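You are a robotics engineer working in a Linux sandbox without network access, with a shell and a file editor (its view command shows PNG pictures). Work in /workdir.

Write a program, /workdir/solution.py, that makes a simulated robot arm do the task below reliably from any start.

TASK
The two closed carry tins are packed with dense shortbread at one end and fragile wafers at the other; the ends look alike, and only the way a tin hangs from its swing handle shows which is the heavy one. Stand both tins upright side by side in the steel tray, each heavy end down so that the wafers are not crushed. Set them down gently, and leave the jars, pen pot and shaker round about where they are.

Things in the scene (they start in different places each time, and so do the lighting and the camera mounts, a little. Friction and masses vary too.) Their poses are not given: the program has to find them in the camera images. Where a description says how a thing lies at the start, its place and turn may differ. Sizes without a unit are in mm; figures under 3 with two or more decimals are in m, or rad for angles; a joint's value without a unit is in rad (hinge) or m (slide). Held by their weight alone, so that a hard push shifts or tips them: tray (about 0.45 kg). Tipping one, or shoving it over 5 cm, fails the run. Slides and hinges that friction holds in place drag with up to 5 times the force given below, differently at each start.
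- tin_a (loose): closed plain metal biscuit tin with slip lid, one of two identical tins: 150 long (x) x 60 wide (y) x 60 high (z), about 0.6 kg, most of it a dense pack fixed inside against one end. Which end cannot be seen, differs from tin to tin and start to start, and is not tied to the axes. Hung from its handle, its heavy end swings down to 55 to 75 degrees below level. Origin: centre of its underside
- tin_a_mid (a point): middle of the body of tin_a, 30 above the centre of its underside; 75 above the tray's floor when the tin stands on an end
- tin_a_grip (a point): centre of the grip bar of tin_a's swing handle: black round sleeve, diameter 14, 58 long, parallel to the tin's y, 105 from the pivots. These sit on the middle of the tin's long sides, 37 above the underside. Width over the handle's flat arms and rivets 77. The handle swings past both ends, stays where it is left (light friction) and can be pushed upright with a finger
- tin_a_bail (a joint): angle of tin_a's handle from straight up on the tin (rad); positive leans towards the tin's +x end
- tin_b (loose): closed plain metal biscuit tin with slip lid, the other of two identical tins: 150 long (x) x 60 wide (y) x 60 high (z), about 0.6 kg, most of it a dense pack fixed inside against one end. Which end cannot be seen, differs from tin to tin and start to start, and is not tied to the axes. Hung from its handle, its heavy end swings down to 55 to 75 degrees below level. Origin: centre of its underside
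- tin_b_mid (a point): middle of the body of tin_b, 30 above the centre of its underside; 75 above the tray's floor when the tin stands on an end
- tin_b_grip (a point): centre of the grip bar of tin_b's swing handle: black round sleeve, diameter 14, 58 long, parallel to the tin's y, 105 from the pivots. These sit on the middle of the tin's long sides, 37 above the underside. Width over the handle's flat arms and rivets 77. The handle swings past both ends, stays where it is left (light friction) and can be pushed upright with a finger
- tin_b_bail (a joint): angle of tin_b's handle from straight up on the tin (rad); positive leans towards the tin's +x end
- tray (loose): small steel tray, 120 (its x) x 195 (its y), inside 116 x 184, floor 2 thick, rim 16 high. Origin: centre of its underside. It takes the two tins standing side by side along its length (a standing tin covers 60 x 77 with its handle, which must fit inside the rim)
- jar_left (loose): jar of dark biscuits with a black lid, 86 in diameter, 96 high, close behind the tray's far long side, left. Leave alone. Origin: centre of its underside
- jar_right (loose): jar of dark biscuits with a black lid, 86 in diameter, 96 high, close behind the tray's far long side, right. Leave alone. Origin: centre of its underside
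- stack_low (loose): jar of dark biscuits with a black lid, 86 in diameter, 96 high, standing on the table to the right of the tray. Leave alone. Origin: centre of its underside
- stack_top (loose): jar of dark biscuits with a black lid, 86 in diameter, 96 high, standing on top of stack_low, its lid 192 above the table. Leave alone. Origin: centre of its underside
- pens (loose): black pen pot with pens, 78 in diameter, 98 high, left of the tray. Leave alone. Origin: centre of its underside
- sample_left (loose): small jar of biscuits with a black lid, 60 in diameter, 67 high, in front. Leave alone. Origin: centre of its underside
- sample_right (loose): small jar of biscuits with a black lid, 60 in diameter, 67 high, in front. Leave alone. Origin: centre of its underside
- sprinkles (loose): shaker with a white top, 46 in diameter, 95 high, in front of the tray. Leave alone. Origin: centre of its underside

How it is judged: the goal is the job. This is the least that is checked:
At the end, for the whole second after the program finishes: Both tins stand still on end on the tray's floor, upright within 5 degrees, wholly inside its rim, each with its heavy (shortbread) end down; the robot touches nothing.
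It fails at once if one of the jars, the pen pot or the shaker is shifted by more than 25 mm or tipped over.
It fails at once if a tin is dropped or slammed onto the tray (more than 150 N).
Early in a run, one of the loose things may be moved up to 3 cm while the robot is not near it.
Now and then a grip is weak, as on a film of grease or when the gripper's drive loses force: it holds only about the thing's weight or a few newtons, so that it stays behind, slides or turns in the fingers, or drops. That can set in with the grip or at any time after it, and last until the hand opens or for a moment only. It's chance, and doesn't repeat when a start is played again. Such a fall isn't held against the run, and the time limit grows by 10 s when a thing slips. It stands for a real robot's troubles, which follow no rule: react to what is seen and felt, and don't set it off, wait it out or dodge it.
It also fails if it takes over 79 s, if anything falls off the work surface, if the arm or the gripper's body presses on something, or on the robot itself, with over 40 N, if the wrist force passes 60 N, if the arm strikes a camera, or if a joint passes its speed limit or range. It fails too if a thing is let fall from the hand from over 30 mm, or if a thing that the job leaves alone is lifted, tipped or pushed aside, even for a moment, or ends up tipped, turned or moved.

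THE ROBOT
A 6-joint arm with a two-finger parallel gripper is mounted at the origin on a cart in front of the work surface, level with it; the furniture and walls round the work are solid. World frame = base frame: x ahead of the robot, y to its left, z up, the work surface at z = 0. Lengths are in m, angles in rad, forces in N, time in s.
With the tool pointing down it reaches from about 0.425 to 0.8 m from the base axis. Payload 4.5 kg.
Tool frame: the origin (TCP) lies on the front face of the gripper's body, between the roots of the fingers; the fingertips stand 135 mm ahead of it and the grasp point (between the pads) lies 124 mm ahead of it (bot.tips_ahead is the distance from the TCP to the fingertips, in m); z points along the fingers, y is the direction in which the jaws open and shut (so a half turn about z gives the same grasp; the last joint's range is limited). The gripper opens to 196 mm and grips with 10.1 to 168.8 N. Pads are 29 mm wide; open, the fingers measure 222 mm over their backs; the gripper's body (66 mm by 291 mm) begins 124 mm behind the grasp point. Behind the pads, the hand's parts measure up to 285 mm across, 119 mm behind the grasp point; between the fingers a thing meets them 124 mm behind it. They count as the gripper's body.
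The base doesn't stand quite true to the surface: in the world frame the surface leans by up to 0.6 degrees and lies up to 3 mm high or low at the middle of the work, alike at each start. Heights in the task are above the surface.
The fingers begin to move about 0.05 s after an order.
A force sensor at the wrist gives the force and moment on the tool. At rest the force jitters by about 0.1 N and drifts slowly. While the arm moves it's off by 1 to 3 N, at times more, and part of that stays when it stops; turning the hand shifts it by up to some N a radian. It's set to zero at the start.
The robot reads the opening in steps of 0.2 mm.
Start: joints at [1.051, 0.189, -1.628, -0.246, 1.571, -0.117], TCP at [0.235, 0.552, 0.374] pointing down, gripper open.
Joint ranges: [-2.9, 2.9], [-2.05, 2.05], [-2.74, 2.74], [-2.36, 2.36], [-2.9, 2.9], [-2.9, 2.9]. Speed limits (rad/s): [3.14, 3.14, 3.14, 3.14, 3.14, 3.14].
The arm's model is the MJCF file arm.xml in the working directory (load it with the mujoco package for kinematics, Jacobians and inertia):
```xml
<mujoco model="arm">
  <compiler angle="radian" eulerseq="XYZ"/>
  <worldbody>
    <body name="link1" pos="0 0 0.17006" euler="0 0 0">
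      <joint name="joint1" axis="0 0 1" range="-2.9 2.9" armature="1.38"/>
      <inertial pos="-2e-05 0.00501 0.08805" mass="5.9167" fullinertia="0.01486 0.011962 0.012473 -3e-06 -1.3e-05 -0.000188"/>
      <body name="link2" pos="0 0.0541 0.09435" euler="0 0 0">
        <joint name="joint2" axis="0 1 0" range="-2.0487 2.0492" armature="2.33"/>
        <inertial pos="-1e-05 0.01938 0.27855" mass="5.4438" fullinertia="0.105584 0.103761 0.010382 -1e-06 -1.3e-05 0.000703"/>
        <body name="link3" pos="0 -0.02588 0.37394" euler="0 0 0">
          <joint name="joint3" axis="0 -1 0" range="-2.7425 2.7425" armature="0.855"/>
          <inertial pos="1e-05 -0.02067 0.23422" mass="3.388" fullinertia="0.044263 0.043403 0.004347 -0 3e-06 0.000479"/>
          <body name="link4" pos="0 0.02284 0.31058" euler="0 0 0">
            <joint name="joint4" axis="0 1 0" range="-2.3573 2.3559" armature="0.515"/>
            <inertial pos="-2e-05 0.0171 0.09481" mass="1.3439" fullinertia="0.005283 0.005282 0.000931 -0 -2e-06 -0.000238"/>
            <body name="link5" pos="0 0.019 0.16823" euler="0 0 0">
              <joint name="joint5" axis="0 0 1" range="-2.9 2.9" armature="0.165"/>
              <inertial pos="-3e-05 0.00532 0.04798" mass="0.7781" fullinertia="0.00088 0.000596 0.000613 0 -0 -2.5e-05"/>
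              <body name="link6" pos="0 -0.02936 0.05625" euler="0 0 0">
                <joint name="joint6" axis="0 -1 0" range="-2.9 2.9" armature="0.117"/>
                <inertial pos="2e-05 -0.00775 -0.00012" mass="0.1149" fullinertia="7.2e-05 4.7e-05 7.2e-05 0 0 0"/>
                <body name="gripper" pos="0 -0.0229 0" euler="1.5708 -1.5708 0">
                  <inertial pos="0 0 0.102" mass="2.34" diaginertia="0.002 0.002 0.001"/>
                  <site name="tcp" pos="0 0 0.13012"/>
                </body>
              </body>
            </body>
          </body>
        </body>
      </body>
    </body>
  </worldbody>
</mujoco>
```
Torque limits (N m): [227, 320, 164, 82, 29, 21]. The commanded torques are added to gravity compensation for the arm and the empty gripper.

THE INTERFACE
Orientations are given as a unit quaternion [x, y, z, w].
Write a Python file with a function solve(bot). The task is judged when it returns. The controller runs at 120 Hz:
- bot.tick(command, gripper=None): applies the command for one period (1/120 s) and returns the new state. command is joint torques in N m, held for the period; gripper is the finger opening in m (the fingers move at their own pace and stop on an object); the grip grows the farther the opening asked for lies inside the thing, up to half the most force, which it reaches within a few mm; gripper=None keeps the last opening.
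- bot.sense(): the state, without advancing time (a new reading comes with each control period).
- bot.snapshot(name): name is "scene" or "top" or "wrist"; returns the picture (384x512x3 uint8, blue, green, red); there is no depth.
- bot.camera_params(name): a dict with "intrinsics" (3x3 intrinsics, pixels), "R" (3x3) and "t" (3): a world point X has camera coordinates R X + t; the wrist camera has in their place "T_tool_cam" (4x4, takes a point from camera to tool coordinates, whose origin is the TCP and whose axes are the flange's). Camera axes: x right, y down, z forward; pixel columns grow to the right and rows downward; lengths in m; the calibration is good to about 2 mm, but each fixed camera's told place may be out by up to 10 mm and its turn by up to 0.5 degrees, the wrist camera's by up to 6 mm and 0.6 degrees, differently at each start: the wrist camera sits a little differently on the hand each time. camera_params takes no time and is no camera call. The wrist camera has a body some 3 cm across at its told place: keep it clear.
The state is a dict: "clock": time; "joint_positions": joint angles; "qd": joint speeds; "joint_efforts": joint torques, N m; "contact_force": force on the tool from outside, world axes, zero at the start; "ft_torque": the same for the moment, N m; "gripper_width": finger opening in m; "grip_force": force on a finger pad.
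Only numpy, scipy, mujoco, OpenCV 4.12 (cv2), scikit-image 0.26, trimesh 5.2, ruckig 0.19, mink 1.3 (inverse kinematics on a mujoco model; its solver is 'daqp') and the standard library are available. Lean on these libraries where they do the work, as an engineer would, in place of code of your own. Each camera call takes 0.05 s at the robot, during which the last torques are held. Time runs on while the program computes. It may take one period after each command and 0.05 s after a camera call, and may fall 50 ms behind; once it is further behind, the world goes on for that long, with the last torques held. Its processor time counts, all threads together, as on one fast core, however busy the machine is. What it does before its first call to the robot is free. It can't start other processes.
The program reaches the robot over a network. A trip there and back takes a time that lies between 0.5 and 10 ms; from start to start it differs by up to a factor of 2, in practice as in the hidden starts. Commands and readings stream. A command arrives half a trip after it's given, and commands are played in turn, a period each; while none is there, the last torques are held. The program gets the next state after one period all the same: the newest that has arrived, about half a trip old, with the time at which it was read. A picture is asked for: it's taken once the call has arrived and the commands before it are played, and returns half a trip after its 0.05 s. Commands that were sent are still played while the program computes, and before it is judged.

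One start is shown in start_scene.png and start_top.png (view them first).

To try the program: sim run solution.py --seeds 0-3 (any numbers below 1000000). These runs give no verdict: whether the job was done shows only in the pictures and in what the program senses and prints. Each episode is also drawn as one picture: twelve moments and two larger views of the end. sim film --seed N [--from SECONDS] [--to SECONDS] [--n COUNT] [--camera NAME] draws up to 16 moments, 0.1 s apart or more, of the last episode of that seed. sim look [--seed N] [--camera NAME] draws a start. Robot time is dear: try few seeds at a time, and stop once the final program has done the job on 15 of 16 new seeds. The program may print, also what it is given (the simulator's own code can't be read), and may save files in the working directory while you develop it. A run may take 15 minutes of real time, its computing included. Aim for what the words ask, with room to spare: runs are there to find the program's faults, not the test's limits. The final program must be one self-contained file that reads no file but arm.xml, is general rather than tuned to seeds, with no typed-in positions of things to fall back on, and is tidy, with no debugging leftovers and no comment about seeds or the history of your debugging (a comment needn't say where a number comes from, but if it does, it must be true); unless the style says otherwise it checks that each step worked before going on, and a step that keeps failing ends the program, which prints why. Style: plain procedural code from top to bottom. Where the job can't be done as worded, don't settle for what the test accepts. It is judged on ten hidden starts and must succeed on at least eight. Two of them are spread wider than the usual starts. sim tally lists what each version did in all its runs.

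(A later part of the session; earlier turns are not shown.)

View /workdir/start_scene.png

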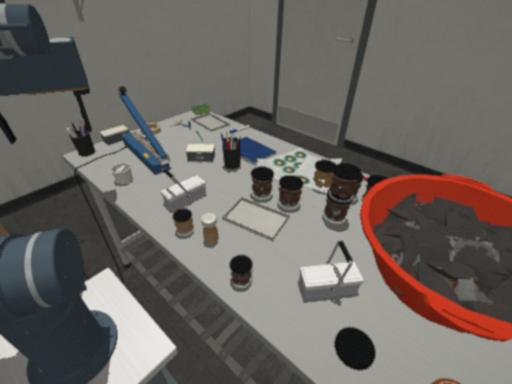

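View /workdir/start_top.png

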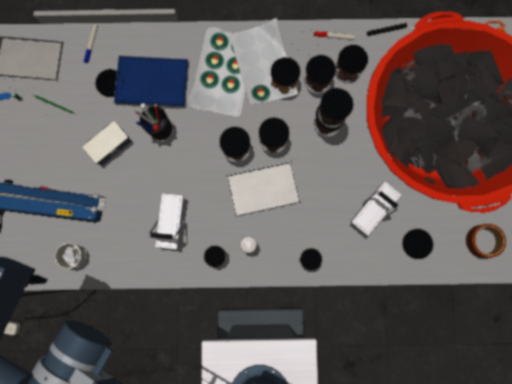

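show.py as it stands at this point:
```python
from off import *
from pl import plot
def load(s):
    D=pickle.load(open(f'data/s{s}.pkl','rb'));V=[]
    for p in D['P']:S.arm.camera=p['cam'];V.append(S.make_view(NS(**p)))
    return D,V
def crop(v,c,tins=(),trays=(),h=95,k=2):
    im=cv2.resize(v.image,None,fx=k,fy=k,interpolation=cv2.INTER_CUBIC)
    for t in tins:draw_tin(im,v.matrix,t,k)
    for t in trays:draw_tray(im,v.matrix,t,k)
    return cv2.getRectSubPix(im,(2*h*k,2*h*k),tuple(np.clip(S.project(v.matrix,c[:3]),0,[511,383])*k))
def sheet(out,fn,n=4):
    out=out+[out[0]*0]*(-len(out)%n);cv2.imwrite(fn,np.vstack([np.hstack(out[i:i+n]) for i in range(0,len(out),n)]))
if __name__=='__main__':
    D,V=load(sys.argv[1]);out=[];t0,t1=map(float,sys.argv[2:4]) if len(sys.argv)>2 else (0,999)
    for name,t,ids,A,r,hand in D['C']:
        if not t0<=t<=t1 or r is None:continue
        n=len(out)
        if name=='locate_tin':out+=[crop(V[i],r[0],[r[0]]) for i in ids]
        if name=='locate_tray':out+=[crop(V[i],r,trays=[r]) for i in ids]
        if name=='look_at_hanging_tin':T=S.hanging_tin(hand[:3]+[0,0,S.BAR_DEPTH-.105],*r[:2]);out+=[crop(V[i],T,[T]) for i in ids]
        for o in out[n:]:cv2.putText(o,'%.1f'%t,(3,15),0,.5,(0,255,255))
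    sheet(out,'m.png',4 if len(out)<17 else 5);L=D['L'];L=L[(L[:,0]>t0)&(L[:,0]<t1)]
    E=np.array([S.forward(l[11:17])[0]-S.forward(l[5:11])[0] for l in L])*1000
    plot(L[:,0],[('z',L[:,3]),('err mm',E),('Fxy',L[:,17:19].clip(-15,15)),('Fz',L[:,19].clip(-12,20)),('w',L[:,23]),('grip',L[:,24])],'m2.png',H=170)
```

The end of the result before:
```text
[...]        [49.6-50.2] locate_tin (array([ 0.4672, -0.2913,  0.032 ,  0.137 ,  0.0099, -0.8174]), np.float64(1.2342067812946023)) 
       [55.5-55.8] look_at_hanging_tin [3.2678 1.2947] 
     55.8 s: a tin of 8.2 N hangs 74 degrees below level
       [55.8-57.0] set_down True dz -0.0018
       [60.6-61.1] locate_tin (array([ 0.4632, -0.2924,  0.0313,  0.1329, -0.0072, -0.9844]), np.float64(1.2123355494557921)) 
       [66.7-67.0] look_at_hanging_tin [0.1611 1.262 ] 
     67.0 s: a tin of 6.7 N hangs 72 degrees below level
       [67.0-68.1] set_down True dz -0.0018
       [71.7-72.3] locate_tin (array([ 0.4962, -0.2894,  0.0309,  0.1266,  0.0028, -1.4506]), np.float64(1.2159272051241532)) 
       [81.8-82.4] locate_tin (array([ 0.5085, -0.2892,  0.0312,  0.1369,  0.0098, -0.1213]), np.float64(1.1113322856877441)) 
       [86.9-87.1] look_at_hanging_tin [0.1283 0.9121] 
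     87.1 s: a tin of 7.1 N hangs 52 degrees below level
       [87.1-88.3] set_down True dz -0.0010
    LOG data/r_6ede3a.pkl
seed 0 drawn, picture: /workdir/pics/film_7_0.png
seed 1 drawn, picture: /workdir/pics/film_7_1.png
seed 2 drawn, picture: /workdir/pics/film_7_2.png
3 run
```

```bash
cd /workdir; python - <<'E'
s=open('show.py').read()
s=s.replace("        for o in out[n:]","        if name=='slide_in_hand':out+=[crop(V[ids[1]],A[0]+[0,0,.04,0,0,0],[A[0]])]\n        for o in out[n:]")
open('show.py','w').write(s)
E
python show.py 2 30 90
```

View /workdir/m.png

View /workdir/m2.png

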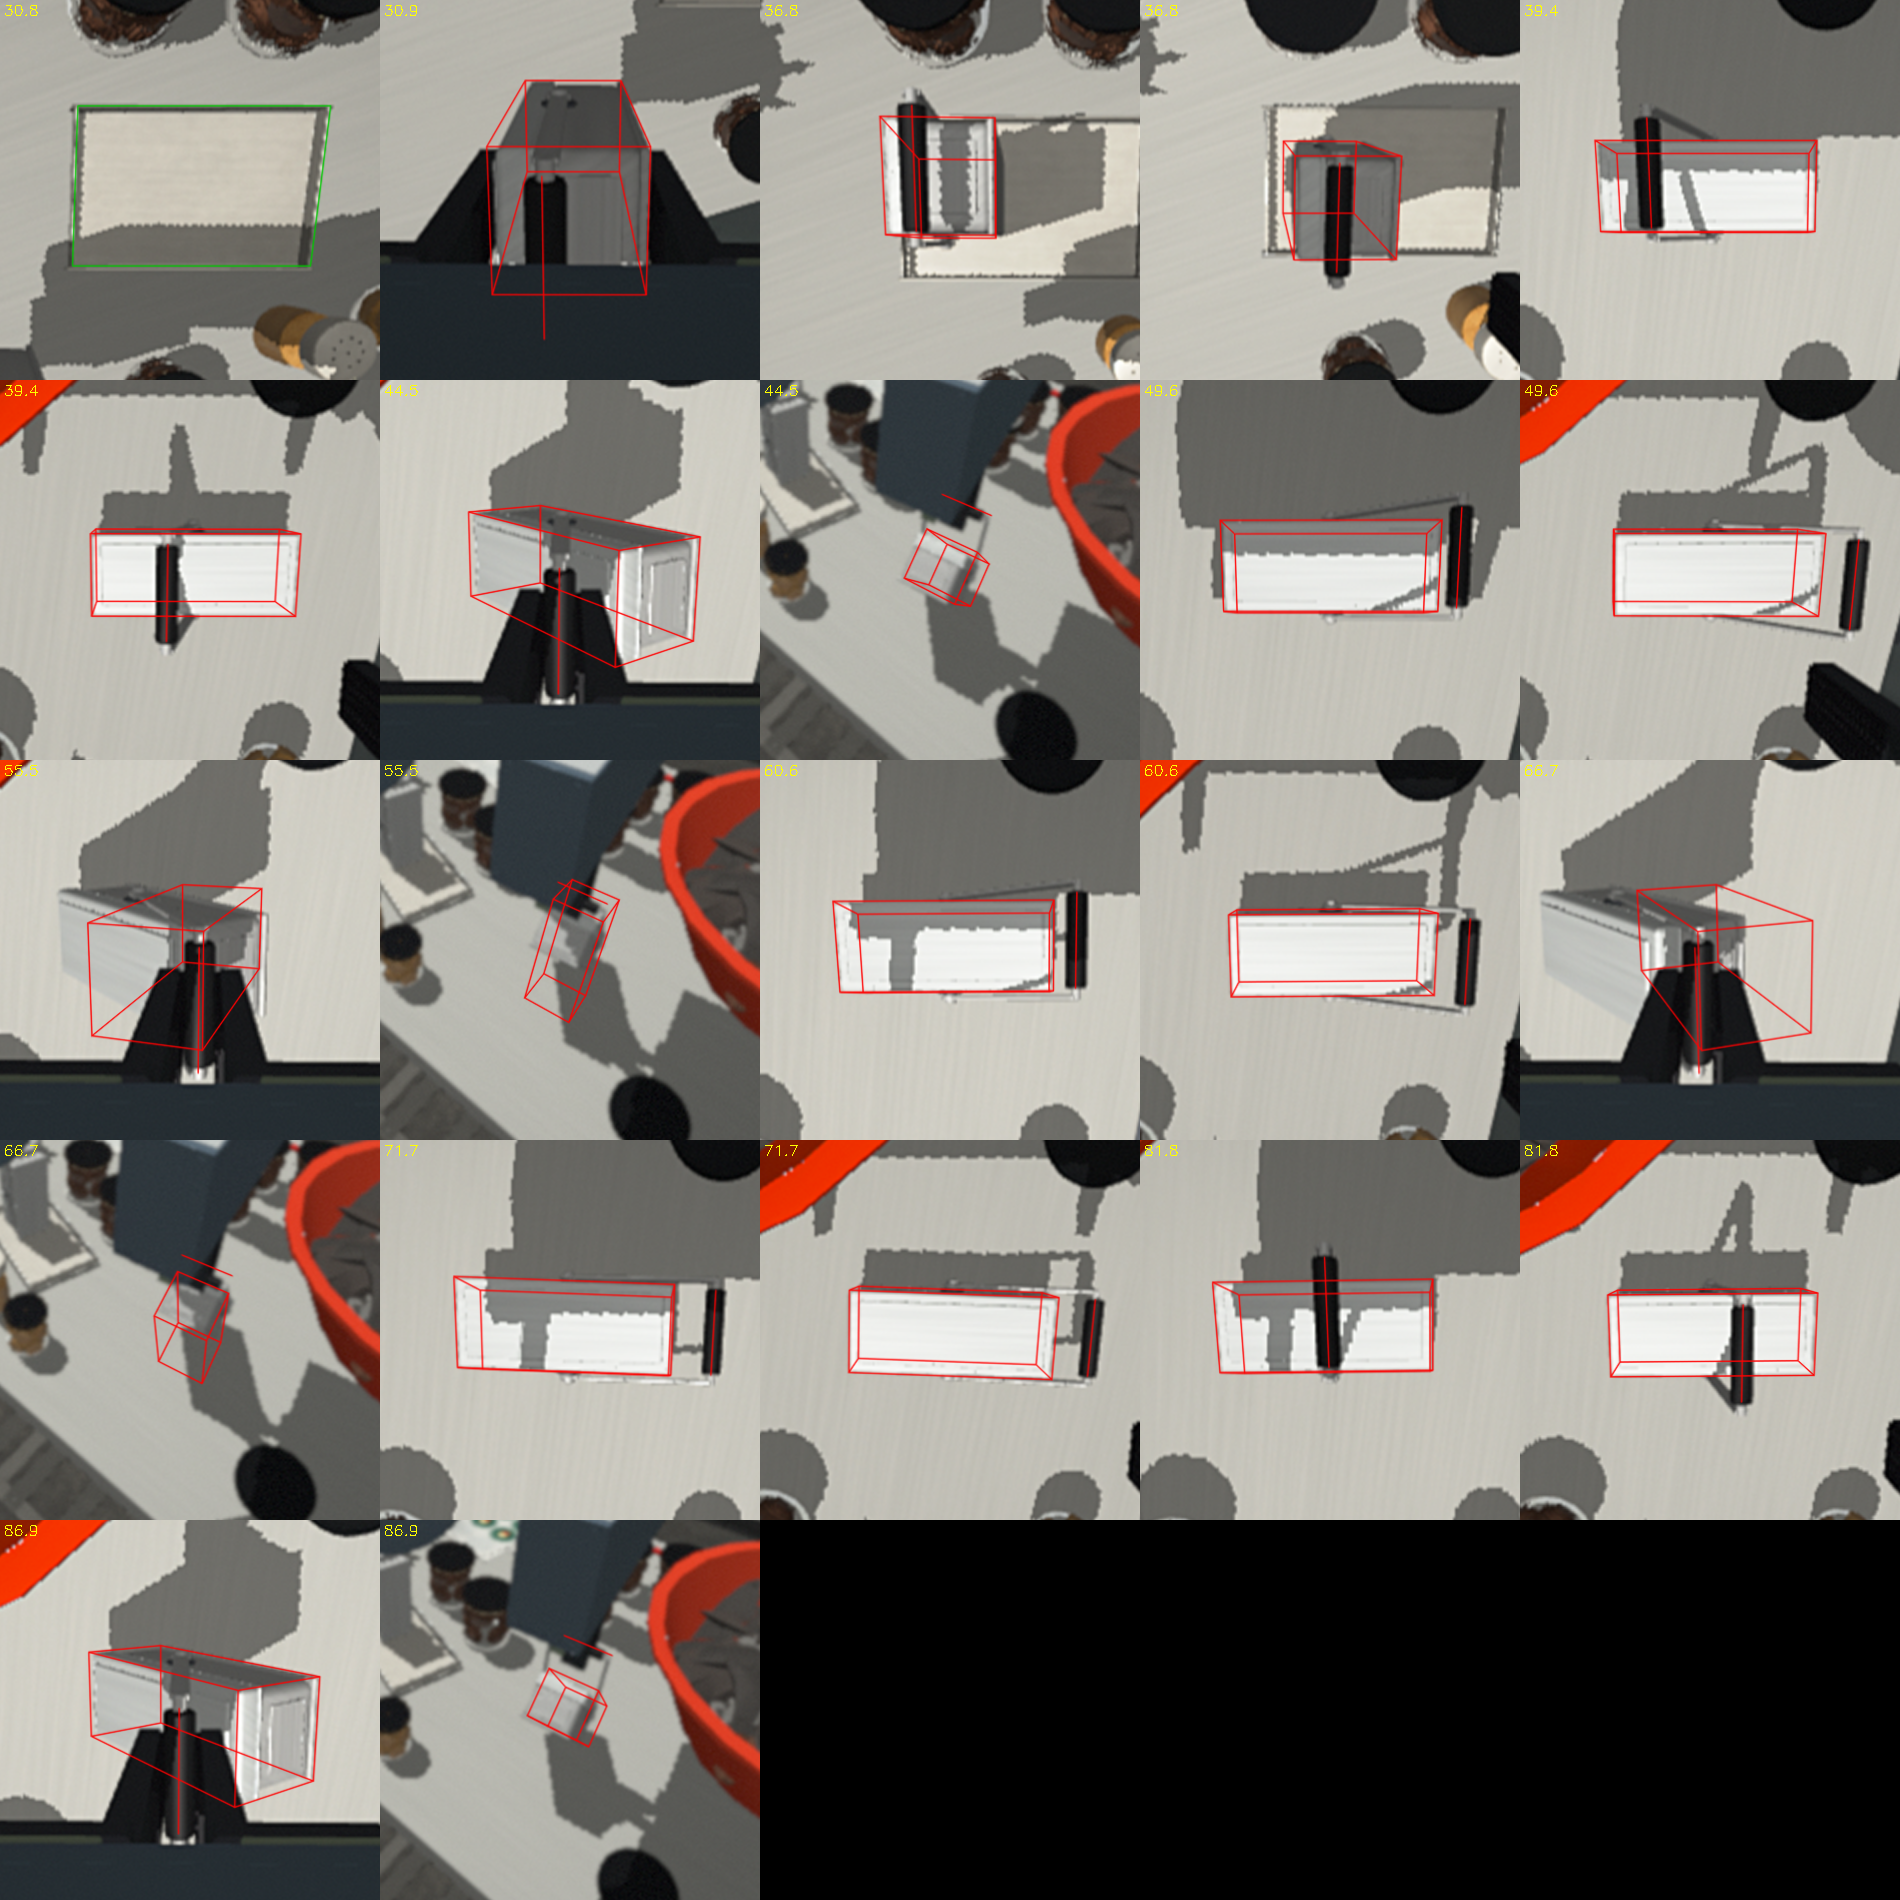

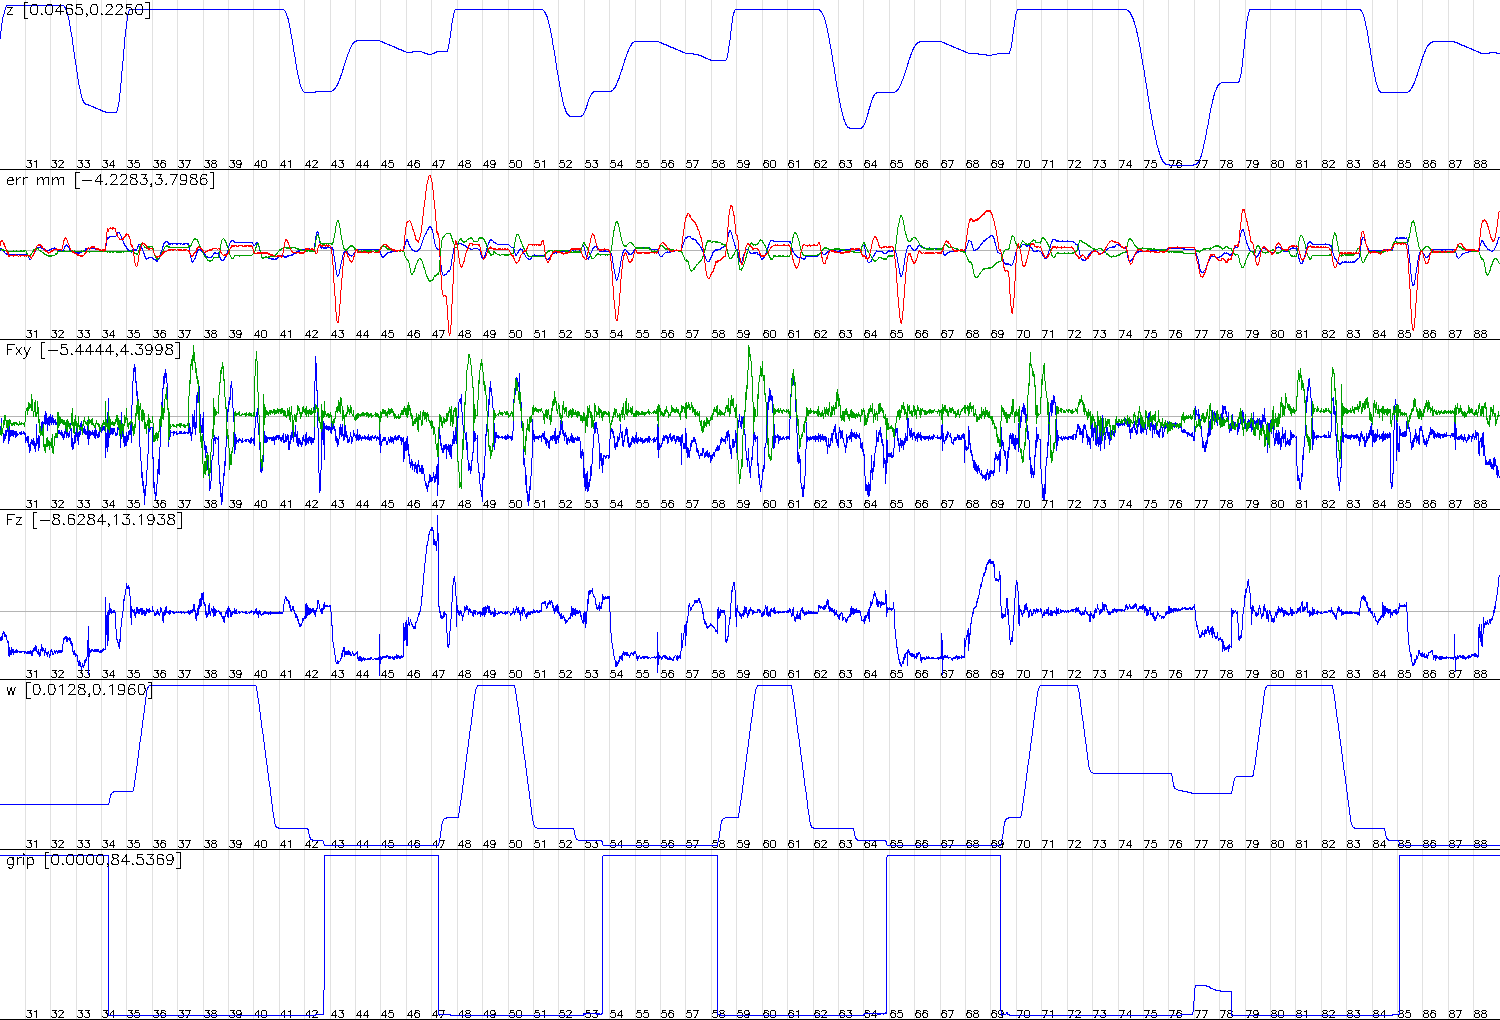

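```bash
cd /workdir; cat > maps.py <<'E'
from show import *
out=[]
for s in sys.argv[1:]:
    D,V=load(s);tray,tins=D['C'][0][4];H=S.map_obstacles(V[0],V[1],tins)
    im=cv2.applyColorMap((H/.2*255).astype(np.uint8),cv2.COLORMAP_JET);bg=S.from_above(V[0],V[0].image,.05);im[H==0]=bg[H==0]
    for name,t,ids,A,r,hand in D['C']:
        if name=='plan_route':
            side=1 if (A[0]-A[1][:3])@S.across(A[1][3])>0 else -1;w,h=S.plan_route(A[0],A[1],side,H);print(s,h,[S.clearance(H,z,A[0][None])[0].round(3) for z in (.035,.125)])
            cv2.polylines(im,[((np.array([A[0],w,S.slot(A[1],side)])[:,:2]-S.MAP_CORNER)/.003).astype(np.int32)],False,(255,0,255))
    out.append(cv2.resize(im.transpose(1,0,2)[::-1,::-1],None,fx=1.7,fy=1.7))
sheet(out,'m.png',2)
E
python maps.py 0 1 2
```

View /workdir/m.png

```text
0 0.22 [np.float32(0.017), np.float32(0.017)]
0 0.125 [np.float32(0.135), np.float32(0.171)]
1 0.035 [np.float32(0.129), np.float32(0.131)]
1 0.035 [np.float32(0.115), np.float32(0.12)]
1 0.035 [np.float32(0.115), np.float32(0.12)]
1 0.035 [np.float32(0.113), np.float32(0.122)]
1 0.22 [np.float32(0.045), np.float32(0.045)]
2 0.035 [np.float32(0.053), np.float32(0.06)]
2 0.125 [np.float32(0.076), np.float32(0.076)]
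2 0.125 [np.float32(0.076), np.float32(0.076)]
```

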